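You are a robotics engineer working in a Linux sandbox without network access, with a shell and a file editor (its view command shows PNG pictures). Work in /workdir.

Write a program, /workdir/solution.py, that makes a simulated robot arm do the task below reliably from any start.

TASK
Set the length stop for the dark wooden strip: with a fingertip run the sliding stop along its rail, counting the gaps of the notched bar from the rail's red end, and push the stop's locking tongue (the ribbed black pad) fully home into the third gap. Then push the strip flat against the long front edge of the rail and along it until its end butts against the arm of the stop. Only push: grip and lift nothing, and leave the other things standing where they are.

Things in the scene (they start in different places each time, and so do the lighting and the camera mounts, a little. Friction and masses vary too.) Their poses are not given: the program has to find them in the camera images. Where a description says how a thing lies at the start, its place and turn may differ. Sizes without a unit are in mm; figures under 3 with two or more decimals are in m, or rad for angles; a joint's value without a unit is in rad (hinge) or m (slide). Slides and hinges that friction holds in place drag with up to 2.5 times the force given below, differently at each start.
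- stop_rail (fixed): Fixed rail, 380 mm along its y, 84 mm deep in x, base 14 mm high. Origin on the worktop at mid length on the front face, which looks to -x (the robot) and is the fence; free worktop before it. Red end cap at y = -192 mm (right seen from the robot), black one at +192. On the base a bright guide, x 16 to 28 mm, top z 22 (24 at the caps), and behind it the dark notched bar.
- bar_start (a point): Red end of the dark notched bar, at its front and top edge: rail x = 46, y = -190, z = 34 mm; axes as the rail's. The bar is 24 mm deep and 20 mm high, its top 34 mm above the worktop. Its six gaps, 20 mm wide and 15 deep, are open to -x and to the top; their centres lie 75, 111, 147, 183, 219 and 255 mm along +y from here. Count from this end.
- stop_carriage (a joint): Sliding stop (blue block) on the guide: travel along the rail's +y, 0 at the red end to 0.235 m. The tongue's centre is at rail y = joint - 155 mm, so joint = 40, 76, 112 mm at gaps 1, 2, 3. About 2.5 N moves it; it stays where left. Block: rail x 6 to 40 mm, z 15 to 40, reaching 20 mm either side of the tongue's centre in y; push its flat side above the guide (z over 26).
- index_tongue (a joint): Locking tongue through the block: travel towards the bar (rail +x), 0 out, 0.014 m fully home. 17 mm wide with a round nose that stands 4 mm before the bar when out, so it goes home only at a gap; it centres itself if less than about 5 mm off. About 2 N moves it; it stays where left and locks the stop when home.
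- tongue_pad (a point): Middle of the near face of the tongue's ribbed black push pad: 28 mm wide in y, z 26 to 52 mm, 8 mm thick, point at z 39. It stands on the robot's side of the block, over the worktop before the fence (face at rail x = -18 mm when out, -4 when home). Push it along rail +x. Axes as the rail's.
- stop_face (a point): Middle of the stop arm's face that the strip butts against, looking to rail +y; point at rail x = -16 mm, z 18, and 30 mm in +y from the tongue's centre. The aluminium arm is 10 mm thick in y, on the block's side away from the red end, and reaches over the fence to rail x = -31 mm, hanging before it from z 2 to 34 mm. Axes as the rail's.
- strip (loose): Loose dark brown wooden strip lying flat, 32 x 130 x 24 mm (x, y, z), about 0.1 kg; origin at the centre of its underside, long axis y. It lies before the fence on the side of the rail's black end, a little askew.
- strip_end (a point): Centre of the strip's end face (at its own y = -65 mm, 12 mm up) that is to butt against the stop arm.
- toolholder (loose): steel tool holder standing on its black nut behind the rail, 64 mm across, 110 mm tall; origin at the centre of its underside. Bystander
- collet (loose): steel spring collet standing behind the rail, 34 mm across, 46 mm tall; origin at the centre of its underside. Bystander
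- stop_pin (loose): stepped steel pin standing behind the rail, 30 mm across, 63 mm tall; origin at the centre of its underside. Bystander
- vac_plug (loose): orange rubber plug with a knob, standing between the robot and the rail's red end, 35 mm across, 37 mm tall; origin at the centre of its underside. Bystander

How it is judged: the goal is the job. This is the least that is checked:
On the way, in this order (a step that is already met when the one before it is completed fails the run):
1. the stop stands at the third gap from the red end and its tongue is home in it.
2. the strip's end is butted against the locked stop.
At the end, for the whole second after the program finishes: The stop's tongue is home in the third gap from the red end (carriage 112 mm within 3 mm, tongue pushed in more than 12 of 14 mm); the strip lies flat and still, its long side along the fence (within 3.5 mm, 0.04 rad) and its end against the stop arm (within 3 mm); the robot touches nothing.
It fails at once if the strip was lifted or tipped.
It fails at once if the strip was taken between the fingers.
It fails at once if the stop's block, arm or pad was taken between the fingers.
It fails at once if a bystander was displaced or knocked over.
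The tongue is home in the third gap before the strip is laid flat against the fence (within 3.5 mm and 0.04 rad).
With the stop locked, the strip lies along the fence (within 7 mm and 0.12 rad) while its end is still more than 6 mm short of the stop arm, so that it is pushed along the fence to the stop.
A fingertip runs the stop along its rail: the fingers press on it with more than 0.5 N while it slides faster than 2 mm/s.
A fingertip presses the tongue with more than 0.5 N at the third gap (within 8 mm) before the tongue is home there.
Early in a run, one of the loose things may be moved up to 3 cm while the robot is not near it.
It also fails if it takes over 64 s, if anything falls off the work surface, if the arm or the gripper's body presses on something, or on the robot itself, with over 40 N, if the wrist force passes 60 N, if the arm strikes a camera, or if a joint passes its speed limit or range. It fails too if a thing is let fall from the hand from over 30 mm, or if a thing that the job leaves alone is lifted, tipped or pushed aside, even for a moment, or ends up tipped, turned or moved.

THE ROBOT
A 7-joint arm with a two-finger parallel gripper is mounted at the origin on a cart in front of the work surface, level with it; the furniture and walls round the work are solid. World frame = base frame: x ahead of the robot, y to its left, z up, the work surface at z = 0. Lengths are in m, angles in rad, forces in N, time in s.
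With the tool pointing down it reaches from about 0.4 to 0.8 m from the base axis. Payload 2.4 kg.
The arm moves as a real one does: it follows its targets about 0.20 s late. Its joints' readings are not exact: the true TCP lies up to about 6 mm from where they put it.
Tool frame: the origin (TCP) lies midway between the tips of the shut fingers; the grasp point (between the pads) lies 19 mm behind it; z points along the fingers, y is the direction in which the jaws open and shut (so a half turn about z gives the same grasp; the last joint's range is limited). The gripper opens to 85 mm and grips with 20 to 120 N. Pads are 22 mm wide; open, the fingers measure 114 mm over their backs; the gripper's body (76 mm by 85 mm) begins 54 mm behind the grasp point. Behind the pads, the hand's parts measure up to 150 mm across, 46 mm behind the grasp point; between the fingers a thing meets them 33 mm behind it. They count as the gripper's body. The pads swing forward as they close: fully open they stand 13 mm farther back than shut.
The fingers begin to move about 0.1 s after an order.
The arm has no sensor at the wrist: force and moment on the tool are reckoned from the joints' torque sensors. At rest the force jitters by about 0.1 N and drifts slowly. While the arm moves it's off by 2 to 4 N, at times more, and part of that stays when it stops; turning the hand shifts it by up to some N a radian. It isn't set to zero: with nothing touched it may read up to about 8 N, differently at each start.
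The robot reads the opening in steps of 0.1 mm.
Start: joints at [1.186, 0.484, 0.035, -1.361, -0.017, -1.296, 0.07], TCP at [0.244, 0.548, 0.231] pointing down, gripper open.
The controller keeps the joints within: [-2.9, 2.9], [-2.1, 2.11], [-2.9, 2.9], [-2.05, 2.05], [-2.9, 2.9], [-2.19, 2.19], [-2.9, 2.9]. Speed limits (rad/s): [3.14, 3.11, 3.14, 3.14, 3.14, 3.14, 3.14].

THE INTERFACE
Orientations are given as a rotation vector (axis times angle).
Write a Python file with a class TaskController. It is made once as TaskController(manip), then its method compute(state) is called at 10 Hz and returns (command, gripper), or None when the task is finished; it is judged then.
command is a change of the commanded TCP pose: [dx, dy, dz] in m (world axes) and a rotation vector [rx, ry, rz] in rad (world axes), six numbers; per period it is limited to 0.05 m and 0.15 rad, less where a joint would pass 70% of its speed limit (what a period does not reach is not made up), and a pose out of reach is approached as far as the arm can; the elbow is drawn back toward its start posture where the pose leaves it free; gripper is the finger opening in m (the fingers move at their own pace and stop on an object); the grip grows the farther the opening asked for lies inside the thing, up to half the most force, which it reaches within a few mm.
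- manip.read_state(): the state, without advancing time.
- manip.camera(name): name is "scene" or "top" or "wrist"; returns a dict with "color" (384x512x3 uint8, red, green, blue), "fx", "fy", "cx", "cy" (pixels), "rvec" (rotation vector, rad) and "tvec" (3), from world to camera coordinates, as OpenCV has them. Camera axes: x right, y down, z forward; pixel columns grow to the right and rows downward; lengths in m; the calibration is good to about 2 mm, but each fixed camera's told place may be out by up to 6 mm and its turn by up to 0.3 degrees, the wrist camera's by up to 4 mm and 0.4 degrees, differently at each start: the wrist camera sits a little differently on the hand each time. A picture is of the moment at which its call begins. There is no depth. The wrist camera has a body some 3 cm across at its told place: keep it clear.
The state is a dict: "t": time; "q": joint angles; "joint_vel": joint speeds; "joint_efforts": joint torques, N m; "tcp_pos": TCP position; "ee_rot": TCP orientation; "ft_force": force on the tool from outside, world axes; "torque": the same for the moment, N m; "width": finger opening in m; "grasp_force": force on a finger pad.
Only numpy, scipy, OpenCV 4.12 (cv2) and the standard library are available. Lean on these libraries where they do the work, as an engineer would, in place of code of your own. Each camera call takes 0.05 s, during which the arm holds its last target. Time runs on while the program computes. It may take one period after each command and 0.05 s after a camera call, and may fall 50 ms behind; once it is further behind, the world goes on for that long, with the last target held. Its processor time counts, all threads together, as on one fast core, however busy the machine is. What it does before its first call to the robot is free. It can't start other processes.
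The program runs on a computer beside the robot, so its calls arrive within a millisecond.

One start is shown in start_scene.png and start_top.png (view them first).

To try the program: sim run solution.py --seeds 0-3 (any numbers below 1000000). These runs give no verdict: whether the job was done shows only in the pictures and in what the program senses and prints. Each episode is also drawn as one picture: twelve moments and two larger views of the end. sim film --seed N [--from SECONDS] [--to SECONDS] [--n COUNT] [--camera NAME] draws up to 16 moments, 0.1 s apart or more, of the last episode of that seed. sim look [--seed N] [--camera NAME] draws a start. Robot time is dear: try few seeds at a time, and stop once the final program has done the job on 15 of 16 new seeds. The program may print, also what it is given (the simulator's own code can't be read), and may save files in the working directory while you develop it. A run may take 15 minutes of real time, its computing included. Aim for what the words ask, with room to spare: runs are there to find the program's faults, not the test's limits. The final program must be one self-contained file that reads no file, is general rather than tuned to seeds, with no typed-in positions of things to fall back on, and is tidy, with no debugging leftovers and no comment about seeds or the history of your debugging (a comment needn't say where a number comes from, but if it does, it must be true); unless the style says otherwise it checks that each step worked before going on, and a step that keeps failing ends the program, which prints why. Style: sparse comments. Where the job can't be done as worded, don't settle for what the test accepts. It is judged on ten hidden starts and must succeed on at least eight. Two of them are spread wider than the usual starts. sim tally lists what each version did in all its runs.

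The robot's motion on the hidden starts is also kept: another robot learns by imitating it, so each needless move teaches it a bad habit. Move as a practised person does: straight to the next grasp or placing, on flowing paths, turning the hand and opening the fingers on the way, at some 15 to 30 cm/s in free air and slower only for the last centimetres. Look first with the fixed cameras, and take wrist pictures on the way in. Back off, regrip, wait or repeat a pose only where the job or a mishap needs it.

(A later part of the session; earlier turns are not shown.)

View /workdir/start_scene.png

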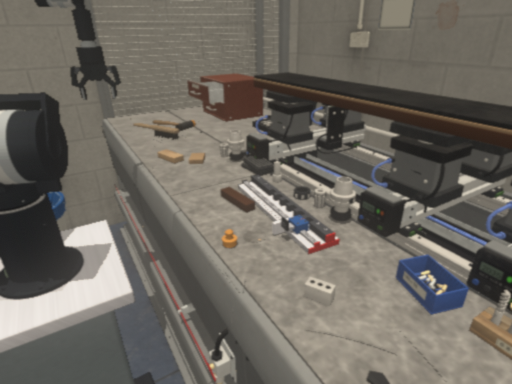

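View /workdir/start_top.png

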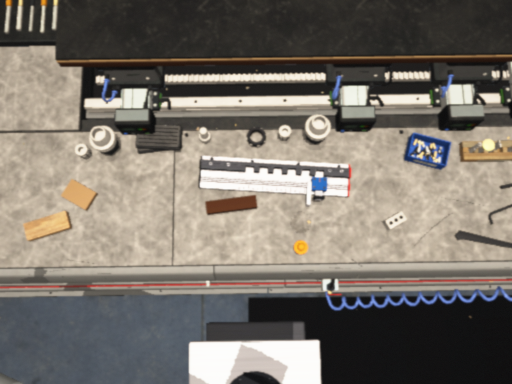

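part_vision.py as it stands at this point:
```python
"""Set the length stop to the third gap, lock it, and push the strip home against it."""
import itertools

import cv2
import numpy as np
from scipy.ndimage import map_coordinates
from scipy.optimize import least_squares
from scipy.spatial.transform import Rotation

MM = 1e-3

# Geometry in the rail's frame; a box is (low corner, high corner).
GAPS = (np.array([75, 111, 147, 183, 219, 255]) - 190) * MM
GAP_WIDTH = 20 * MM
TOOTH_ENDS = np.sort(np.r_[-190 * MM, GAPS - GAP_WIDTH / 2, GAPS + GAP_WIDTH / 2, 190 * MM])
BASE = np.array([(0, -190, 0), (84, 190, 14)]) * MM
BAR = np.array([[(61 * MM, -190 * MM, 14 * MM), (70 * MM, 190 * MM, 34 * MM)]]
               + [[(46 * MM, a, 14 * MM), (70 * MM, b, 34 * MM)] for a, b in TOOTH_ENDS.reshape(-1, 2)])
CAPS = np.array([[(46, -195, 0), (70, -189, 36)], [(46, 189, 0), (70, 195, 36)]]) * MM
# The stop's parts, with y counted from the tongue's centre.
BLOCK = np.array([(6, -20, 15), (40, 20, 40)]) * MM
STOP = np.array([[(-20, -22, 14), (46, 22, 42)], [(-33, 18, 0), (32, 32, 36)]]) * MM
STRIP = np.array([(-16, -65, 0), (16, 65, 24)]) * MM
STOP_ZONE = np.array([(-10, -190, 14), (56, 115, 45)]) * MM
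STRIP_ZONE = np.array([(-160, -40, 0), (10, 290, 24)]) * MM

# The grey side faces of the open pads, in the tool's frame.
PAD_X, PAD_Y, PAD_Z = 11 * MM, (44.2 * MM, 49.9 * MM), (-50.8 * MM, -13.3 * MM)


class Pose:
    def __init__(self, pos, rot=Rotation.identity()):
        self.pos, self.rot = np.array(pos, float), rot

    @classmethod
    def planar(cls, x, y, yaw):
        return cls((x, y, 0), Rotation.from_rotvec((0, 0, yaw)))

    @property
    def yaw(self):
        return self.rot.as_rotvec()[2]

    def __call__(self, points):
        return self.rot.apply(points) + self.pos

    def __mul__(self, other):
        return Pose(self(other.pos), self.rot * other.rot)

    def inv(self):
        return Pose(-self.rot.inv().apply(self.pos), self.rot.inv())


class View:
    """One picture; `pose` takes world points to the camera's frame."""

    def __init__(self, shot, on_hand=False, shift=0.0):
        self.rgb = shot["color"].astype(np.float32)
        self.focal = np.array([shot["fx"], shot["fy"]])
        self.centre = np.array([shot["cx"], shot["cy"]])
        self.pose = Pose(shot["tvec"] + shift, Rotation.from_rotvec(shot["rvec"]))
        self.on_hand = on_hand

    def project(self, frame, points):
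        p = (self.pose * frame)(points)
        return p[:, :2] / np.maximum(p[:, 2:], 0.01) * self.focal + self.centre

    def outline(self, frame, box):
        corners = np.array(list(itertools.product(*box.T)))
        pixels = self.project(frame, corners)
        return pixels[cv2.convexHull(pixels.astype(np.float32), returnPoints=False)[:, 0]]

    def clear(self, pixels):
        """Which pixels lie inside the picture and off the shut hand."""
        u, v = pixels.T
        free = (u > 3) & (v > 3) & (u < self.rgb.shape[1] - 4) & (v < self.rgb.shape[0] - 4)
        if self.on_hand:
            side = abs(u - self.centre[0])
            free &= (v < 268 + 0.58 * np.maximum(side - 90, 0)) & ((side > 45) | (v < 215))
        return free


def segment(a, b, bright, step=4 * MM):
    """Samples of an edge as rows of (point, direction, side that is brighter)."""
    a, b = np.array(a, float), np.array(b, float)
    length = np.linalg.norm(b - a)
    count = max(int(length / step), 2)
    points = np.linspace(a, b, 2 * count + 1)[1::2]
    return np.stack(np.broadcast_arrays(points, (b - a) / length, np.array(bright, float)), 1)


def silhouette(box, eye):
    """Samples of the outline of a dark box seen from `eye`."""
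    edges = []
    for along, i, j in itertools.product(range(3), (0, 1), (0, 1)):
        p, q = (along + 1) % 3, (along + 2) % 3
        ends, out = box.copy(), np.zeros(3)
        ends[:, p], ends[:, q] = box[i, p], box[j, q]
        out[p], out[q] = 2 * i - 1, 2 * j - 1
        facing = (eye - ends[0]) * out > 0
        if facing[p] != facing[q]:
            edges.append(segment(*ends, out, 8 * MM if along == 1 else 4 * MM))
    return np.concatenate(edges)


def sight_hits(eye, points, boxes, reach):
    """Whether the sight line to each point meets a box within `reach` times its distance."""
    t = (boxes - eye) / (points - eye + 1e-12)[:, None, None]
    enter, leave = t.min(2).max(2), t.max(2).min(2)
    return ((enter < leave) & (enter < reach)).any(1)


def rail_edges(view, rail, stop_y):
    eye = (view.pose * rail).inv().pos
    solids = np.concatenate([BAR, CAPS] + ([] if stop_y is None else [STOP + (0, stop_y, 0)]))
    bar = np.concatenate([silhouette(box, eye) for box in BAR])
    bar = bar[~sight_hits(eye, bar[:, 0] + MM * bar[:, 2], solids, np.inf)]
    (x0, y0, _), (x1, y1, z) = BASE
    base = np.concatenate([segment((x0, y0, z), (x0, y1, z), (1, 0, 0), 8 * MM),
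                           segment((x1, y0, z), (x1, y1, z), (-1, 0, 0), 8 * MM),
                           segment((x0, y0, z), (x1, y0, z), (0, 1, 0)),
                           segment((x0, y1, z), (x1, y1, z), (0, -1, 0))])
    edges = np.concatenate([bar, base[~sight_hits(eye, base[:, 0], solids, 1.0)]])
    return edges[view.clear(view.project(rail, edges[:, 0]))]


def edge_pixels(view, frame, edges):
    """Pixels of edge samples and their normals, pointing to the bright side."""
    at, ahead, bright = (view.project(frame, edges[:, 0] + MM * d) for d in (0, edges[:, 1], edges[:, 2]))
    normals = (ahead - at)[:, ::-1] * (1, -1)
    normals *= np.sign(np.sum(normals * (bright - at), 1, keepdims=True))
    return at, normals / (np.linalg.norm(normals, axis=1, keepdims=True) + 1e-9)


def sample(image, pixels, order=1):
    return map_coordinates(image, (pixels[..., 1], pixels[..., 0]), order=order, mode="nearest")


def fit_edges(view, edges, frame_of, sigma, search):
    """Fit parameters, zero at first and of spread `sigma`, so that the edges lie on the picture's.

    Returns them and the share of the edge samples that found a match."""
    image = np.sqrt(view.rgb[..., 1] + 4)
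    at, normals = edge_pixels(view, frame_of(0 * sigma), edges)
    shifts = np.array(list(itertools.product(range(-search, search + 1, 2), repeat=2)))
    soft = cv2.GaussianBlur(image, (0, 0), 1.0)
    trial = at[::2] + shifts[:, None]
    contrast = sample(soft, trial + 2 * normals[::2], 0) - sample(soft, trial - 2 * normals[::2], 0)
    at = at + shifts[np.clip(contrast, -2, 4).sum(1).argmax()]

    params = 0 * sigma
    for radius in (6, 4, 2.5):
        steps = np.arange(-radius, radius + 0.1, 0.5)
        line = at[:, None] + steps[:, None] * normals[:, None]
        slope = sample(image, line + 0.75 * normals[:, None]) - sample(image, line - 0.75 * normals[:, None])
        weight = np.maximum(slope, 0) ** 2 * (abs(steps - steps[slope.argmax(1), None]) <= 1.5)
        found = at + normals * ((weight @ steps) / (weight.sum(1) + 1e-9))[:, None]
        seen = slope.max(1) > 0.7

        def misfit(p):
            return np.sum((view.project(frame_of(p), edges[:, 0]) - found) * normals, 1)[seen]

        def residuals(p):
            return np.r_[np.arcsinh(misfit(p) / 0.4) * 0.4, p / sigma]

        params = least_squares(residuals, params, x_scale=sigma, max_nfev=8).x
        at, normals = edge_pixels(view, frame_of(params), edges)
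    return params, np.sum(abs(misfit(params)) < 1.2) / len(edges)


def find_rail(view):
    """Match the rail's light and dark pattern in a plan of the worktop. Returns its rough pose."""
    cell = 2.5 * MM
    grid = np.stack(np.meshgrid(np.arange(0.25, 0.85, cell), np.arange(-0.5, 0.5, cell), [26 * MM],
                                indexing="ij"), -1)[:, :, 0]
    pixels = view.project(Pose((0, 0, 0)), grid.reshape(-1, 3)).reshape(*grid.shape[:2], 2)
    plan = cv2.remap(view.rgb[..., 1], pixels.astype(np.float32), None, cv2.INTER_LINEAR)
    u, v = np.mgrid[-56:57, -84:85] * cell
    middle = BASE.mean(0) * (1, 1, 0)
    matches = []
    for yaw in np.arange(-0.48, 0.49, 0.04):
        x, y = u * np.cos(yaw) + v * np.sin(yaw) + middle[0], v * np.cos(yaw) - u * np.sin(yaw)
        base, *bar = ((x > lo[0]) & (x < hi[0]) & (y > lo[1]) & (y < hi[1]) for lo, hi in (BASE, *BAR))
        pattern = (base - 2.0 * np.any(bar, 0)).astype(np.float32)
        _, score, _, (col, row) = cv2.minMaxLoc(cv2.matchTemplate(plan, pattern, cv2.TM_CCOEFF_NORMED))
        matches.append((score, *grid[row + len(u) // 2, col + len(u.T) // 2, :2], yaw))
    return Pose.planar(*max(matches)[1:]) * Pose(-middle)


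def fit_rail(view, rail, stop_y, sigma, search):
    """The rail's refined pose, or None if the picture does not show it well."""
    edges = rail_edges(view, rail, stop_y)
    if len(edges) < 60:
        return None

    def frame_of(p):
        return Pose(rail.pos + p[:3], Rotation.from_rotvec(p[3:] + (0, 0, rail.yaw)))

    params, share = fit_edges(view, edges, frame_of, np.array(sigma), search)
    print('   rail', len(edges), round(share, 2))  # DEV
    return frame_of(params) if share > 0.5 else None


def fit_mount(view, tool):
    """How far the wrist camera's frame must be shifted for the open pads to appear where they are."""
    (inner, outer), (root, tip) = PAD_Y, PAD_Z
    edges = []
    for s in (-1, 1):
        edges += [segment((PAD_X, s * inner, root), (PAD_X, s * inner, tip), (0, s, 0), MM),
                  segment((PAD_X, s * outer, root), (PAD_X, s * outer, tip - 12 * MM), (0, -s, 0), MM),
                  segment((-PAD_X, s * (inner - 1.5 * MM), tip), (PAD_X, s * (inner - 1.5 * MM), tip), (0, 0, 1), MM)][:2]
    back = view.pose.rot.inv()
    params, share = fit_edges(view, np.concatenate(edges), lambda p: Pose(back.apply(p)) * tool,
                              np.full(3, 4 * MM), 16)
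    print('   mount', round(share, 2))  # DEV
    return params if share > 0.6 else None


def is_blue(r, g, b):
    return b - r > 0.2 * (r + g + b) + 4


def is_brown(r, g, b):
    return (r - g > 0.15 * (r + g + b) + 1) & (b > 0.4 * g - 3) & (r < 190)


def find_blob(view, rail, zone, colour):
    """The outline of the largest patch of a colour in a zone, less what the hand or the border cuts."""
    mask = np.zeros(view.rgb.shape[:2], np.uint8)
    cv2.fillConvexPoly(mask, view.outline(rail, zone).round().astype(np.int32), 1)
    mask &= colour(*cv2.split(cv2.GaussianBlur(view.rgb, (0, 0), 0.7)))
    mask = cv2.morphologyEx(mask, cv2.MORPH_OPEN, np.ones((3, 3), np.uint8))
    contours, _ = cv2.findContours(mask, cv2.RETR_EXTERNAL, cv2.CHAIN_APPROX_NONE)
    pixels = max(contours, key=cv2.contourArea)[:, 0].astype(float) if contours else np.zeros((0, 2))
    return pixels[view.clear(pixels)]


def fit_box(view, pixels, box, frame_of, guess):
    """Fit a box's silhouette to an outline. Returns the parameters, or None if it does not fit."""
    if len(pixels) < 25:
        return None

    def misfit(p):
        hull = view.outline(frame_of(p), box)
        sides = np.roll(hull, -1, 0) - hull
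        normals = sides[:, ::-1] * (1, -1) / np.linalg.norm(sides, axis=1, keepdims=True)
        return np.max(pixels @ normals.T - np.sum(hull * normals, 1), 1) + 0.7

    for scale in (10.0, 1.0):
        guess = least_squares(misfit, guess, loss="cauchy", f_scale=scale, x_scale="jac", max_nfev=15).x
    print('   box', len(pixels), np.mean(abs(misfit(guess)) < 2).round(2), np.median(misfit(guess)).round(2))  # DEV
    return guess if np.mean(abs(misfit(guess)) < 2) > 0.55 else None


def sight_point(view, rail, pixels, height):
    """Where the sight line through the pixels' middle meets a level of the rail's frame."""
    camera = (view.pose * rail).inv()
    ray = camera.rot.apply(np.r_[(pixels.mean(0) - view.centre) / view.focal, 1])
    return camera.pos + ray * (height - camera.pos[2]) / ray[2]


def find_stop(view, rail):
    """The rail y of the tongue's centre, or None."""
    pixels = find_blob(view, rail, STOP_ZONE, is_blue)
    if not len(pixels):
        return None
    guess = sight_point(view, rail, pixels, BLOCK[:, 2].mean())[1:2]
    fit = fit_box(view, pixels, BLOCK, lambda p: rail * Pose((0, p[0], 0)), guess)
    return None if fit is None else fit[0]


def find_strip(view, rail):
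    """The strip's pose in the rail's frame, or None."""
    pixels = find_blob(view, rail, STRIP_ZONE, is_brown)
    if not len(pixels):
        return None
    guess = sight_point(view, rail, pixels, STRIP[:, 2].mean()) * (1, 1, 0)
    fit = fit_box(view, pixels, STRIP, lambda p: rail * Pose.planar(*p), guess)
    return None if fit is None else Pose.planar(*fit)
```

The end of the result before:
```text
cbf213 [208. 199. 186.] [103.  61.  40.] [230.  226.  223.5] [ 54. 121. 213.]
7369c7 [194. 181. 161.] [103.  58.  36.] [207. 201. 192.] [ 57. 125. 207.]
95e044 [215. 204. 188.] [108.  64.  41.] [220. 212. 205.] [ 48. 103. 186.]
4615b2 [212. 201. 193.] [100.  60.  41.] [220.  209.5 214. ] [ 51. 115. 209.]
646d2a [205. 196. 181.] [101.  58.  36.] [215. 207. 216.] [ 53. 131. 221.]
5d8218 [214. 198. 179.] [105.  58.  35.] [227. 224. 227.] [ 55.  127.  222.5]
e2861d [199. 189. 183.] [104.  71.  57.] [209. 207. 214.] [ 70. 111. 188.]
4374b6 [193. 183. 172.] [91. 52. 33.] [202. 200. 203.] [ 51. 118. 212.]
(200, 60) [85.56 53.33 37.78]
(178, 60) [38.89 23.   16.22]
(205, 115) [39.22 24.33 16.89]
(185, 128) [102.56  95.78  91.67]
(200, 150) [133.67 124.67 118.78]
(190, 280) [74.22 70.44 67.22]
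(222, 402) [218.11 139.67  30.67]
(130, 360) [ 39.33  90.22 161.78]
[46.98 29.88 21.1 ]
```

```bash
cd /workdir; python3 - <<'E'
s=open('part_vision.py').read()
a=s.index('def is_blue');b=s.index('def fit_box')
s=s[:a]+'''def is_blue(r, g, b):
    return b - r > 0.12 * (r + g + b) + 3


def is_brown(r, g, b):
    return (r - g > 0.085 * (r + g + b) + 2) & (b > 0.42 * g) & (r < 190)


def find_blob(view, rail, zone, colour):
    """The outline of the largest patch of a colour in a zone, less what the hand or the border cuts."""
    mask = np.zeros(view.rgb.shape[:2], np.uint8)
    cv2.fillConvexPoly(mask, view.outline(rail, zone).round().astype(np.int32), 1)
    mask &= colour(*cv2.split(cv2.GaussianBlur(view.rgb, (0, 0), 0.7)))
    mask = cv2.morphologyEx(mask, cv2.MORPH_OPEN, np.ones((3, 3), np.uint8))
    contours, _ = cv2.findContours(mask, cv2.RETR_EXTERNAL, cv2.CHAIN_APPROX_NONE)
    outlines = [c[view.clear(c[:, 0])] for c in contours]
    outlines = [c for c in outlines if len(c) >= 25]
    return max(outlines, key=cv2.contourArea)[:, 0].astype(float) if outlines else None


'''+s[b:]
s=s.replace('''    if len(pixels) < 25:
        return None

''','\n').replace('if not len(pixels):','if pixels is None:')
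a=s.index("        edges += [segment((PAD_X");b=s.index("    back = view")
s=s[:a]+'''        edges += [segment((PAD_X, s * inner, root), (PAD_X, s * inner, tip), (0, s, 0), MM),
                  segment((PAD_X, s * outer, root), (PAD_X, s * outer, tip - 12 * MM), (0, -s, 0), MM),
                  segment((-7 * MM, s * face, tip), (7 * MM, s * face, tip), (0, 0, 1), 0.5 * MM),
                  segment((PAD_X, s * face, tip), (PAD_X, s * inner, tip), (0, 0, 1), 0.2 * MM)]
'''+s[b:]
s=s.replace("(inner, outer), (root, tip) = PAD_Y","(face, inner, outer), (root, tip) = PAD_Y").replace("(44.2 * MM, 49.9","(42.7 * MM, 44.2 * MM, 49.9")
open('part_vision.py','w').write(s)
E
OMP_NUM_THREADS=1 python3 t1.py
```

View /workdir/pics/z.png

```text
   box 55 0.76 -0.32
   rail 308 0.95
   box 55 0.91 -0.5
   box 122 1.0 -0.65
   mount 0.88
cbf213 [ 455.04  -17.02   -0.      0.     -0.   -149.4 ] 44.46239239402732 [-34.37 126.09   0.     0.     0.    14.34] [ 2.44  1.85 -0.99] 0.17949133900000003
   box 58 0.6 -0.45
   rail 308 0.94
   box 58 0.93 -0.78
   box 123 1.0 -0.36
   mount 0.88
7369c7 [475.78 -27.27  -0.    -0.    -0.   134.11] 14.649694712219457 [-42.09 134.59   0.     0.     0.    18.51] [-1.55  1.19 -0.58] 0.15819402799999993
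   box 56 0.84 -0.72
   rail 298 0.91
   box 56 0.91 -0.68
   box 117 1.0 -0.53
   mount 0.9
95e044 [ 529.69  -47.43    0.      0.     -0.   -124.25] 32.65162088140315 [-37.3  105.19   0.     0.     0.   -94.93] [1.66 2.3  0.73] 0.10403046599999999
   box 56 0.95 -0.52
   rail 303 0.97
   box 56 0.96 -0.61
   box 118 1.0 -0.69
   mount 0.88
4615b2 [519.39 -51.18  -0.    -0.    -0.    26.8 ] 3.5098922505237056 [-42.2  118.79   0.     0.     0.    95.25] [ 1.27 -0.28 -2.14] 0.10216759500000006
   box 55 0.98 -0.47
   rail 305 0.94
   box 55 0.96 -0.47
   box 121 1.0 -0.61
   mount 0.87
646d2a [ 469.33  -48.58   -0.     -0.     -0.   -131.41] 34.2429232332489 [-42.94 135.28   0.     0.     0.   149.94] [ 1.18 -2.09  2.36] 0.09481091500000005
   box 53 0.66 -0.22
   rail 308 0.95
   box 53 1.0 -0.27
   box 117 1.0 -0.49
   mount 0.87
5d8218 [491.79 122.83  -0.    -0.    -0.   -69.07] 3.76713140914444 [ -42.78  115.55    0.      0.      0.   -179.29] [ 2.09 -3.58  0.36] 0.10270629499999995
   box 50 0.88 -0.28
   rail 305 0.95
   box 50 0.92 -0.5
   box 117 0.77 -0.72
   mount 0.89
e2861d [481.52   3.8   -0.     0.    -0.   -34.98] 54.21799089463475 [-40.58 128.99   0.     0.     0.    47.02] [ 2.35  0.41 -3.25] 0.116458642
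   box 53 1.0 -0.09
   rail 307 0.96
   box 53 1.0 -0.22
   box 123 1.0 -0.6
   mount 0.9
4374b6 [501.44  62.49  -0.     0.    -0.   -80.18] 16.110216206883223 [-34.94  95.41   0.     0.     0.   120.04] [ 0.05 -0.14 -1.42] 0.13517259999999998
   box 55 0.76 -0.32
   rail 308 0.95
   mount 0.88
   rail 194 0.89
   box 74 0.61 -0.63
   box 328 1.0 -0.21
2.775 [-75.01 103.41 166.14] [ 450.44  -19.32   -2.12   -0.35    0.26 -162.82] 41.41599328690627 [-35.16 125.24   0.     0.     0.    19.12] 0.029920028000000043 0.06187398399999999
   rail 308 0.93
   box 208 0.68 -0.61
   box 357 1.0 -0.49
3.225 [-32.11  18.31 151.14] [ 451.12  -19.24   -0.85    2.65    1.08 -161.42] 45.30756374566616 [-34.75 125.59   0.     0.     0.    20.06] 0.04273755800000001 0.07397173900000009
   rail 329 0.88
   box 211 0.66 -0.99
   box 357 1.0 -0.65
3.675 [ -5.62 -34.99 142.85] [ 452.04  -19.     -0.23    2.47   -0.05 -160.93] 45.270039771484704 [-35.03 125.53   0.     0.     0.    20.1 ] 0.048051945000000096 0.07615053800000005
   rail 308 0.9
   box 215 0.66 -0.77
   box 319 1.0 -0.53
4.325 [  2.46 -46.57 141.02] [ 452.03  -18.98   -0.67   -0.11    0.47 -160.62] 45.053401983445795 [-35.18 126.58   0.     0.     0.    23.61] 0.04085089799999997 0.071106275
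   rail 304 0.91
   box 217 0.66 -0.82
   box 309 1.0 -0.48
4.675 [  2.93 -51.12 138.75] [ 452.08  -18.99   -0.65    0.33    0.44 -160.58] 44.92451563873668 [-35.2  126.67   0.     0.     0.    22.61] 0.03962541100000028 0.06906594500000018
   rail 264 0.82
   box 201 0.92 -0.61
   box 192 1.0 -0.52
5.125 [ 10.16 -94.17 111.11] [ 452.37  -19.     -0.75    0.4     0.37 -161.2 ] 44.71593335414026 [-35.69 126.99   0.     0.     0.    27.72] 0.036064287999999944 0.06720029900000002
   rail 161 0.83
   box 195 0.87 -1.3
5.575 [  19.82 -149.38   76.09] [ 452.86  -19.18   -0.55    1.24    0.26 -161.84] 44.40617973887768 None 0.02441027100000026 0.05012597500000027
   rail 131 0.73
   box 257 0.87 -1.06
6.225 [  26.06 -166.28   66.  ] [ 452.88  -19.21   -0.73    0.96    0.44 -161.46] 44.775462149718166 None 0.0286677670000004 0.06291240000000009
   rail 233 0.85
   box 307 0.68 -0.57
   box 274 0.82 -0.64
8.075 [-38.41 -40.44  76.24] [ 451.87  -19.63   -1.35    0.11    1.88 -161.72] 45.104013086291275 [-34.38  81.16   0.     0.     0.    18.6 ] 0.04164449399999981 0.0759213889999999
   rail 107 0.75
   box 145 0.48 -3.67
   box 361 0.71 -1.22
12.925 [-38.69   3.7   13.  ] [ 451.7   -20.09   -0.75   -2.83   -0.14 -160.53] None [-35.06 125.06   0.     0.     0.     0.  ] 0.027037073999999883 0.060980284999999856
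   rail 103 0.72
   box 42 0.74 -0.14
   box 319 0.35 -2.26
16.125 [-38.82   3.68   0.94] [ 451.72  -20.1    -0.76   -2.5     0.12 -160.42] 43.79772836481261 None 0.028142351000000065 0.07526818700000026
```

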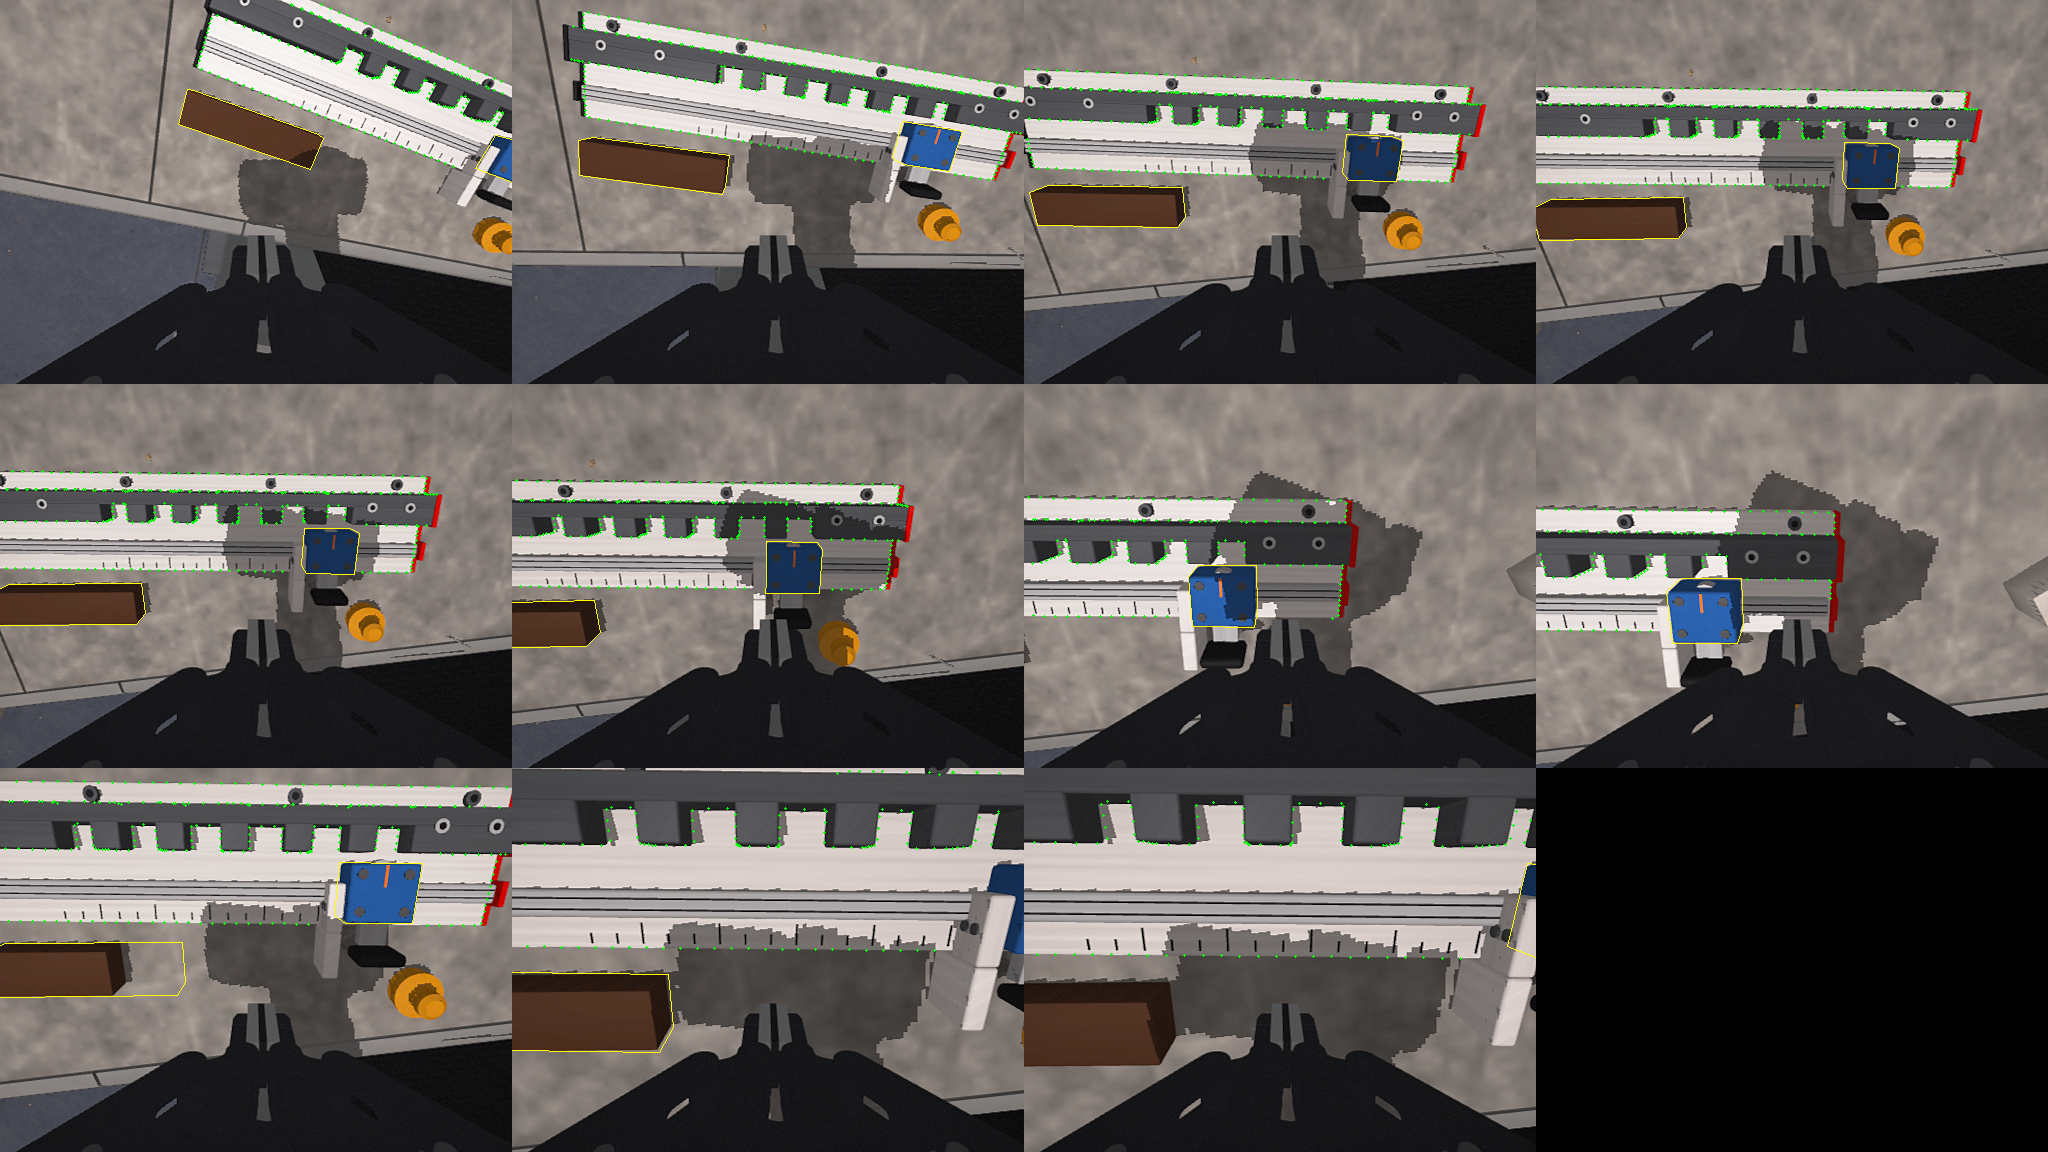

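```bash
cd /workdir; python3 - <<'E'
s=open('part_vision.py').read()
a=s.index('def fit_box');b=s.index('def sight_point')
s=s[:a]+'''def fit_box(view, pixels, box, frame_of, guess, slides):
    """Fit a box's silhouette to an outline, also trying the fit moved by each of `slides`.

    Returns the parameters, or None if the box does not fit."""

    def misfit(p):
        hull = view.outline(frame_of(p), box)
        sides = np.roll(hull, -1, 0) - hull
        normals = sides[:, ::-1] * (1, -1) / (np.linalg.norm(sides, axis=1, keepdims=True) + 1e-9)
        return np.max(pixels @ normals.T - np.sum(hull * normals, 1), 1) + 1.2

    def refine(p, scale):
        return least_squares(misfit, p, loss="cauchy", f_scale=scale, x_scale=(MM, MM, 0.02)[:len(p)],
                             ftol=1e-3, max_nfev=12).x

    rough = refine(guess, 10.0)
    params = refine(min(rough + slides, key=lambda p: np.sum(np.log1p((misfit(p) / 3) ** 2))), 1.0)
    print('   box', len(pixels), np.mean(abs(misfit(params)) < 2).round(2), np.median(misfit(params)).round(2))  # DEV
    return params if np.mean(abs(misfit(params)) < 2) > 0.5 else None


'''+s[b:]
s=s.replace("(0, p[0], 0)), guess)","(0, p[0], 0)), guess, np.arange(-4, 5)[:, None] * MM)")
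s=s.replace("    fit = fit_box(view, pixels, STRIP, lambda p: rail * Pose.planar(*p), guess)","    slides = np.outer(np.arange(-48, 49, 4) * MM, (0, 1, 0))\n    fit = fit_box(view, pixels, STRIP, lambda p: rail * Pose.planar(*p), guess, slides)")
s=s.replace("import itertools\n","import itertools\nfrom collections import namedtuple\n")
s=s.replace('''

class Pose:''','''
# The job, in the rail's frame.
TARGET_Y = GAPS[2]
TONGUE_OUT_X, TONGUE_HOME_X, TONGUE_PAD_TOP = -18 * MM, -4 * MM, 52 * MM
STOP_FACE = 30 * MM
STRIP_HALF_WIDTH, STRIP_HALF_LENGTH, STRIP_HEIGHT = STRIP[1]

# The shut fingers: half their thickness at the tip and higher up, and the tip's working heights.
FINGER_TIP, FINGER_BACK = 13 * MM, 14.5 * MM
STOP_Z, TONGUE_Z, STRIP_Z, CLEAR_Z = 30 * MM, 42 * MM, 7 * MM, 75 * MM
INNER_REACH, HAND_LENGTH = 0.42, 0.27

PERIOD, ACCELERATION, TURN_RATE, TURN_ACCELERATION = 0.1, 0.6, 0.8, 2.0
TRAVEL, NEAR, PUSH, TOUCH, CREEP = 0.29, 0.18, 0.08, 0.04, 0.007
TRIES = 3

# A straight move to `point`; the corner there is rounded from `radius` before it.
Leg = namedtuple("Leg", "point speed radius", defaults=[0.0])


class Failure(Exception):
    pass


class Pose:''',1)
open('part_vision.py','w').write(s)
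E
cat > part_ctrl.py <<'E'


def plan(start, velocity, route):
    """Round a route's corners and time it. Returns a point per period and the leg each lies on."""
    speed = np.linalg.norm(velocity)
    run_on = [Leg(start + velocity * speed / ACCELERATION / 2, speed, np.inf)] if speed > TOUCH else []
    legs = [Leg(start, speed), *run_on, *route]
    corners = np.array([leg.point for leg in legs], float)
    lengths = np.linalg.norm(np.diff(corners, axis=0), axis=1) + 1e-9
    radii = np.array([min(leg.radius, *lengths[max(i - 1, 0):i + 1]) for i, leg in enumerate(legs)])
    radii[-1] = 0
    overlap = np.r_[1, np.maximum((radii[:-1] + radii[1:]) / lengths, 1), 1]
    radii /= np.maximum(overlap[:-1], overlap[1:])

    along = np.r_[0, np.cumsum(lengths)]
    s = np.linspace(0, along[-1], int(along[-1] / (0.25 * MM)) + 3)
    points = np.stack([np.interp(s, along, axis) for axis in corners.T], 1)
    bends = np.diff(np.diff(corners, axis=0) / lengths[:, None], axis=0)
    for at, radius, bend in zip(along[1:], radii[1:], bends):
        points += np.outer(np.maximum(radius - abs(s - at), 0) ** 2 / (4 * radius + 1e-12), bend)
    index = np.clip(np.searchsorted(along, s), 1, len(lengths))

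    steps = np.diff(points, axis=0)
    ds = np.linalg.norm(steps, axis=1) + 1e-12
    arc = np.r_[0, np.cumsum(ds)]
    curvature = np.linalg.norm(np.diff(steps / ds[:, None], axis=0), axis=1) / ds[1:]
    square = np.array([leg.speed for leg in legs])[index] ** 2
    square[1:-1] = np.minimum(square[1:-1], ACCELERATION / (curvature + 1e-9))
    square[0], square[-1] = speed ** 2, 0
    gain = 2 * ACCELERATION * arc
    square = np.minimum(np.minimum.accumulate(square - gain) + gain,
                        np.minimum.accumulate((square + gain)[::-1])[::-1] - gain)
    speeds = np.sqrt(np.maximum(square, 1e-8))
    times = np.r_[0, np.cumsum(2 * ds / (speeds[1:] + speeds[:-1]))]
    ticks = np.arange(1, np.ceil(times[-1] / PERIOD) + 1) * PERIOD
    return (np.stack([np.interp(ticks, times, axis) for axis in points.T], 1),
            np.interp(ticks, times, index).astype(int) - 1 - len(run_on))


class TaskController:
    def __init__(self, manip):
        self.manip = manip
        self.script = self.job()
        self.velocity = np.zeros(3)
        self.turn_rate = 0.0
        self.lean = 0.0
        self.rail_confirmed = False

    def compute(self, state):
        self.state = state
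        self.dev_log(state)  # DEV
        try:
            return next(self.script)
        except StopIteration:
            print("Done: the stop is locked in the third gap and the strip is butted against it.")
        except Failure as failure:
            print(f"Giving up: {failure}.")
        self.dev_end()  # DEV
        return None

    # Seeing

    def survey(self):
        """Find the rail, the stop and the strip from above, and calibrate the wrist camera's mount."""
        tool = Pose(self.state["tcp_pos"], Rotation.from_rotvec(self.state["ee_rot"]))
        self.goal = tool
        for _ in range(TRIES):
            top = View(self.manip.camera("top"))
            self.rail = fit_rail(top, find_rail(top), None, (0.01, 0.01, 1e-5, 1e-5, 1e-5, 0.05), 2)
            if self.rail is not None:
                self.stop_y, self.strip = find_stop(top, self.rail), find_strip(top, self.rail)
                if self.stop_y is not None:
                    break
        else:
            raise Failure("the top camera does not show the rail with its stop")
        self.mount = fit_mount(View(self.manip.camera("wrist")), tool)
        self.dev('survey', self.mount * 1000)  # DEV

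    def look(self):
        """Update the rail, the stop and the strip from a wrist picture. Returns which of them it showed."""
        view = View(self.manip.camera("wrist"), on_hand=True, shift=self.mount)
        spread, search = (1.5 * MM, 6) if self.rail_confirmed else (10 * MM, 26)
        rail = fit_rail(view, self.rail, self.stop_y, (spread, spread, spread, 0.003, 0.002, 0.01), search)
        stop_y = find_stop(view, rail or self.rail)
        # A fit that is one gap out would put the stop far from where the top camera saw it.
        if not self.rail_confirmed and (rail is None or stop_y is None or abs(stop_y - self.stop_y) > 10 * MM):
            return set()
        self.rail, self.rail_confirmed = rail or self.rail, True
        seen = {"stop_y": stop_y, "strip": find_strip(view, self.rail)}
        seen = {name: value for name, value in seen.items() if value is not None}
        vars(self).update(seen)
        self.dev('look', rail is not None, list(seen))  # DEV
        return set(seen)

    # Moving

    @property
    def tip(self):
        """The commanded fingertip in the rail's frame."""
        return self.rail.inv()(self.goal.pos)

    @property
    def measured_tip(self):
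        return self.rail.inv()(self.state["tcp_pos"])

    def lean_for(self, *points):
        """Tip the hand's top away from the base as far as it takes to reach points close to it."""
        radius = np.linalg.norm(self.rail(np.array(points))[:, :2], axis=1).min()
        self.lean = np.clip((INNER_REACH - radius) / HAND_LENGTH, 0, 0.35)

    def front(self, height):
        """How far the fingers' front edge stands before the tip at a height above it."""
        return PAD_X / np.cos(self.lean) + height * np.tan(self.lean)

    def command(self, position):
        """One period's command: go to `position` and turn on towards the working orientation."""
        wanted = Rotation.from_euler("xyz", (np.pi, self.lean, self.rail.yaw))
        turn = (wanted * self.goal.rot.inv()).as_rotvec()
        angle = np.linalg.norm(turn)
        self.turn_rate = min(self.turn_rate + TURN_ACCELERATION * PERIOD, TURN_RATE,
                             np.sqrt(TURN_ACCELERATION * angle), angle / PERIOD)
        turn *= self.turn_rate * PERIOD / (angle + 1e-12)
        step = position - self.goal.pos
        self.velocity = step / PERIOD
        self.goal = Pose(position, Rotation.from_rotvec(turn) * self.goal.rot)
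        return np.r_[step, turn], 0.0

    def follow(self, route, legs=None):
        """Follow a route; given `legs`, hand back in mid flight once that many are done."""
        for point, leg in zip(*self.timed(route)):
            if legs is not None and leg >= legs:
                return
            yield self.command(point)
        self.velocity = np.zeros(3)

    def timed(self, route):
        return plan(self.goal.pos, self.velocity, [leg._replace(point=self.rail(leg.point)) for leg in route])

    def push(self, approach, stroke, limit):
        """Follow `approach` and `stroke`. Returns whether the stroke met more resistance than `limit`."""
        direction = self.rail(stroke[-1].point) - self.rail(approach[-1].point)
        direction /= np.linalg.norm(direction)
        points, legs = self.timed(approach + stroke)
        idle, blocked = self.state["ft_force"], False
        for point, leg in zip([*points, *[points[-1]] * 2], [*legs, *[legs[-1]] * 2]):
            if leg < len(approach):
                idle = self.state["ft_force"]
            elif (idle - self.state["ft_force"]) @ direction > limit:
                blocked = True
                break
            yield self.command(point)
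        self.velocity = np.zeros(3)
        self.dev('push', blocked, (idle - self.state["ft_force"]) @ direction, self.tip * 1000)  # DEV
        self.back = -direction @ self.rail.rot.as_matrix()
        return blocked

    def withdraw(self):
        """Back off from the last push and rise clear of everything on the rail."""
        x, y, z = self.tip + 9 * MM * self.back
        yield from self.follow([Leg((x, y, z + 2 * MM), NEAR, 6 * MM), Leg((x, y, CLEAR_Z), NEAR)])

    def sight(self, name, viewpoint):
        """Look for a thing, going to `viewpoint` and then higher if it does not show from here."""
        for rise in range(TRIES):
            if name in self.look():
                return
            yield from self.follow([Leg(np.add(viewpoint, (0, 0, 30 * MM * rise)), NEAR)])
        raise Failure(f"the wrist camera does not show the {name.removesuffix('_y')}")

    # The job

    def stop_route(self):
        """The way down beside the stop, and the stroke that takes it to the gap."""
        x = BLOCK[:, 0].mean()
        side = np.sign(self.stop_y - TARGET_Y)
        face = BLOCK[1, 1] if side < 0 else STOP_FACE
        landing = self.stop_y + side * (face + FINGER_BACK + 8 * MM)
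        approach = [Leg((x, landing, CLEAR_Z + 5 * MM), TRAVEL, 40 * MM), Leg((x, landing, STOP_Z), NEAR, 7 * MM)]
        end = TARGET_Y + side * (face + FINGER_TIP)
        touch = np.clip(self.stop_y + side * (face + FINGER_TIP - 2 * MM), *sorted((landing, end)))
        return approach, [Leg((x, touch, STOP_Z), TOUCH), Leg((x, end, STOP_Z), PUSH)]

    def fly_in(self):
        viewpoint = (15 * MM, -20 * MM, 0.15)
        yield from self.follow([Leg(viewpoint, TRAVEL, 0.1), *self.stop_route()[0]], legs=1)
        yield from self.sight("stop_y", viewpoint)

    def slide_stop(self):
        approach, stroke = self.stop_route()
        yield from self.follow(approach + stroke, legs=1)
        self.look()
        approach, stroke = self.stop_route()
        yield from self.push(approach[1:], stroke, 20.0)
        return "stop_y" in self.look() and self.stop_at_gap()

    def stop_at_gap(self):
        return abs(self.stop_y - TARGET_Y) < 2.5 * MM

    def press_tongue(self):
        self.lean_for((TONGUE_OUT_X - 28 * MM, TARGET_Y, 0))
        reach = self.front(TONGUE_PAD_TOP - TONGUE_Z)
        before, out, home = np.array([TONGUE_OUT_X - 16 * MM, TONGUE_OUT_X, TONGUE_HOME_X]) - reach
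        x, y, z = self.tip + 5 * MM * self.back
        z = max(z, TONGUE_Z + 2 * MM)
        approach = [Leg((x - 10 * MM, y, z), NEAR, 15 * MM), Leg((before, y, z), NEAR, 20 * MM),
                    Leg((before, TARGET_Y, TONGUE_Z), NEAR, 13 * MM)]
        stroke = [Leg((out + 8 * MM, TARGET_Y, TONGUE_Z), TOUCH), Leg((home - 2 * MM, TARGET_Y, TONGUE_Z), TOUCH / 2),
                  Leg((home + 3 * MM, TARGET_Y, TONGUE_Z), CREEP)]
        blocked = yield from self.push(approach, stroke, 12.0)
        return blocked and self.measured_tip[0] > home - 1.5 * MM

    def strip_route(self):
        """The way down before the strip's middle, and the stroke that lays it against the fence."""
        x, y, _ = self.strip((-STRIP_HALF_WIDTH, 0, 0))
        gap = 10 * MM + FINGER_BACK * abs(np.tan(self.strip.yaw))
        self.lean_for((x - gap - 15 * MM, y, 0))
        reach = self.front(STRIP_HEIGHT - STRIP_Z)
        touch, flat = x - reach, -2 * STRIP_HALF_WIDTH - reach
        approach = [Leg((touch - gap, y, 60 * MM), TRAVEL, 35 * MM), Leg((touch - gap, y, STRIP_Z), NEAR, 8 * MM)]
        stroke = [Leg((min(touch + 2 * MM, flat - 3 * MM), y, STRIP_Z), TOUCH), Leg((flat - 2 * MM, y, STRIP_Z), PUSH),
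                  Leg((flat + 3 * MM, y, STRIP_Z), CREEP)]
        return approach, stroke

    def cross_to_strip(self):
        x, y, z = self.tip + 12 * MM * self.back
        viewpoint = (-50 * MM, self.strip.pos[1] - 50 * MM, CLEAR_Z)
        route = [Leg((x, y, z + 3 * MM), NEAR, 10 * MM), Leg(viewpoint, TRAVEL, 30 * MM), *self.strip_route()[0]]
        yield from self.follow(route, legs=2)
        yield from self.sight("strip", viewpoint)

    def slide_route(self):
        """The way round to the strip's far end, and the stroke along the fence to the stop's arm."""
        end = self.strip((0, STRIP_HALF_LENGTH, 0))[1]
        landing = end + FINGER_BACK + 10 * MM
        butted = TARGET_Y + STOP_FACE + 2 * STRIP_HALF_LENGTH + FINGER_BACK
        lane = -2 * STRIP_HALF_WIDTH - self.front(STRIP_HEIGHT - STRIP_Z) - 9 * MM
        # Pushing outboard of the strip's middle, and drifting inwards, keeps it on the fence.
        x = -STRIP_HALF_WIDTH - 5 * MM - (STRIP_HEIGHT - STRIP_Z) * np.tan(self.lean)
        approach = [Leg((lane, landing, self.tip[2]), NEAR, 20 * MM), Leg((x - 2 * MM, landing, STRIP_Z), NEAR, 9 * MM)]
        stroke = [Leg((x - 2 * MM, max(end + FINGER_BACK - 2 * MM, butted + 3 * MM), STRIP_Z), TOUCH),
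                  Leg((x, butted + 2 * MM, STRIP_Z), PUSH), Leg((x, butted - 4 * MM, STRIP_Z), CREEP)]
        return approach, stroke

    def flatten_strip(self):
        yield from self.push(*self.strip_route(), 6.0)
        approach, _ = self.slide_route()
        x, y, z = approach[0].point[0], *self.tip[1:]
        yield from self.follow([Leg((x, y + 6 * MM, z), NEAR, 8 * MM), *approach], legs=1)
        return "strip" in self.look() and self.strip_flat()

    def strip_flat(self):
        return abs(self.strip.pos[0] + STRIP_HALF_WIDTH) < 2 * MM and abs(self.strip.yaw) < 0.025

    def strip_butted(self):
        return abs(self.strip.pos[1] - STRIP_HALF_LENGTH - TARGET_Y - STOP_FACE) < 2 * MM

    def set_stop(self):
        for _ in range(TRIES + 1):
            if self.stop_at_gap() or (yield from self.slide_stop()):
                if (yield from self.press_tongue()):
                    return
            yield from self.withdraw()
            yield from self.sight("stop_y", (0, self.stop_y, CLEAR_Z))
        raise Failure("the tongue will not go home" if self.stop_at_gap() else "the stop will not go to the third gap")

    def place_strip(self):
        for _ in range(TRIES):
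            if self.strip_flat() or (yield from self.flatten_strip()):
                yield from self.push(*self.slide_route(), 6.0)
            yield from self.withdraw()
            yield from self.sight("strip", (-40 * MM, self.strip.pos[1], CLEAR_Z))
            if self.strip_flat() and self.strip_butted():
                return
        raise Failure("the strip will not " + ("reach the stop" if self.strip_flat() else "lie flat on the fence"))

    def job(self):
        self.survey()
        yield from self.fly_in()
        yield from self.set_stop()
        yield from self.cross_to_strip()
        yield from self.place_strip()
E
cat > part_dev.py <<'E'

import pickle, hashlib
np.set_printoptions(precision=1, suppress=True, linewidth=200)
_init = TaskController.__init__
class Rec:
    def __init__(s, m): s.m = m; s.pics = []; s.read_state = m.read_state
    def camera(s, n):
        st = s.m.read_state(); c = s.m.camera(n); s.pics.append((n, st, c)); return c
def init(s, m): _init(s, Rec(m)); s.log = []; s.ev = []
def dev_log(s, st):
    s.log.append((st, s.goal.pos.copy() if hasattr(s, 'goal') else None, (s.rail.pos, s.rail.rot.as_rotvec()) if hasattr(s, 'rail') else None))
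def dev(s, *a):
    sp = s.strip
    print(f"{s.state['t']:.1f}", *a, '| tip', s.measured_tip * 1000, 'rail', np.r_[s.rail.pos, s.rail.rot.as_rotvec()] * 1000,
          f'joint {s.stop_y*1000+155:.1f} strip', None if sp is None else np.r_[sp.pos[:2], sp.yaw] * 1000, f'lean {s.lean:.2f}')
def dev_end(s):
    h = hashlib.md5(np.asarray(s.manip.pics[0][2]['tvec']).tobytes()).hexdigest()[:6]
    print(h, 'q4min', min(l[0]['q'][3] for l in s.log).round(3))
    pickle.dump((s.log, s.manip.pics, getattr(s, 'mount', None)), open(f'/workdir/data/r_{h}.pkl', 'wb'))
TaskController.__init__ = init; TaskController.dev_log = dev_log; TaskController.dev = dev; TaskController.dev_end = dev_end
E
cat > build.sh <<'E'
cat part_vision.py part_ctrl.py part_dev.py > dev.py
cat part_vision.py part_ctrl.py | grep -v '# DEV' > solution.py
E
sh build.sh; OMP_NUM_THREADS=1 python3 t1.py | grep -v '^  ' | tail -11
cat > t3.py <<'E'
from solution import *
np.set_printoptions(precision=1,suppress=True)
p,l=plan(np.array([0,0,.15]),np.array([0,-.28,0]),[Leg((0,-.15,.08),.29,.04),Leg((0,-.15,.03),.18,.007),Leg((0,-.14,.03),.04),Leg((0,-.08,.03),.08)])
for a,b,c in zip(p,l,np.r_[0,np.linalg.norm(np.diff(p,axis=0),axis=1)]):print(a*1000,b,round(c*10,3))
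E
python3 t3.py
```

```text
2.775 [-75.01 103.41 166.14] [ 450.44  -19.32   -2.12   -0.35    0.26 -162.82] 29.548736557962897 [-35.17 125.29   0.     0.     0.    19.37] 0.023410988000000188 0.05343200700000006
3.225 [-32.11  18.31 151.14] [ 451.12  -19.24   -0.85    2.65    1.08 -161.42] 44.79124234788328 [-34.75 125.63   0.     0.     0.    18.43] 0.03984467500000033 0.06946508600000012
3.675 [ -5.61 -35.   142.85] [ 452.04  -18.99   -0.23    2.44   -0.05 -160.94] 44.857435924486 [-35.03 125.59   0.     0.     0.    17.19] 0.05390500099999995 0.08617176999999998
4.325 [  2.46 -46.57 141.02] [ 452.03  -18.98   -0.67   -0.11    0.47 -160.62] 44.72249836495223 [-35.16 126.17   0.     0.     0.    21.17] 0.04730188499999999 0.08756700399999984
4.675 [  2.93 -51.12 138.75] [ 452.08  -18.99   -0.65    0.33    0.44 -160.58] 44.63003432317123 [-35.19 126.19   0.     0.     0.    20.4 ] 0.05352464499999998 0.09202731900000005
5.125 [ 10.16 -94.17 111.11] [ 452.37  -19.     -0.75    0.4     0.37 -161.2 ] 44.702533215795924 [-35.34 126.53   0.     0.     0.    17.87] 0.04485523999999996 0.08081848100000011
5.575 [  19.82 -149.38   76.09] [ 452.86  -19.18   -0.55    1.24    0.26 -161.84] 44.69842206417003 None 0.0389251220000002 0.06275116599999997
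6.225 [  26.06 -166.28   66.  ] [ 452.88  -19.21   -0.73    0.96    0.44 -161.46] 44.84182994255525 None 0.03079188799999999 0.052570809999999746
8.075 [-38.41 -40.44  76.24] [ 451.87  -19.63   -1.35    0.11    1.88 -161.72] 44.77715251003022 [-35.11 126.6    0.     0.     0.    13.94] 0.042941311999999954 0.08410669100000012
12.925 [-38.69   3.7   13.  ] [ 451.7   -20.09   -0.75   -2.83   -0.14 -160.53] 89.67809914642885 [-35.4  126.52   0.     0.     0.    22.27] 0.03796898199999976 0.09100719599999962
16.125 [-38.82   3.68   0.94] [ 451.72  -20.1    -0.76   -2.5     0.12 -160.42] 44.01339694979305 [-35.38 126.55   0.     0.     0.    18.23] 0.037062563000000104 0.09546477899999983
[  0.  -27.9 148. ] -1 0.0
[  0.  -55.2 141.8] -1 0.28
[  0.  -81.7 130.9] 0 0.286
[   0.  -106.3  115.7] 0 0.29
[   0.  -126.1   99.2] 0 0.258
[   0.  -139.5   81.7] 0 0.22
[   0.  -146.6   64.9] 1 0.183
[   0.  -149.7   48.2] 1 0.17
[   0.  -150.    36.7] 1 0.115
[   0.  -147.8   31.4] 2 0.057
[   0.  -144.1   30. ] 2 0.039
[   0.  -140.1   30. ] 2 0.04
[   0.  -133.3   30. ] 3 0.068
[   0.  -125.3   30. ] 3 0.08
[   0.  -117.3   30. ] 3 0.08
[   0.  -109.3   30. ] 3 0.08
[   0.  -101.3   30. ] 3 0.08
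[  0.  -93.3  30. ] 3 0.08
[  0.  -85.3  30. ] 3 0.08
[  0.  -80.3  30. ] 3 0.05
[  0. -80.  30.] 3 0.003
```

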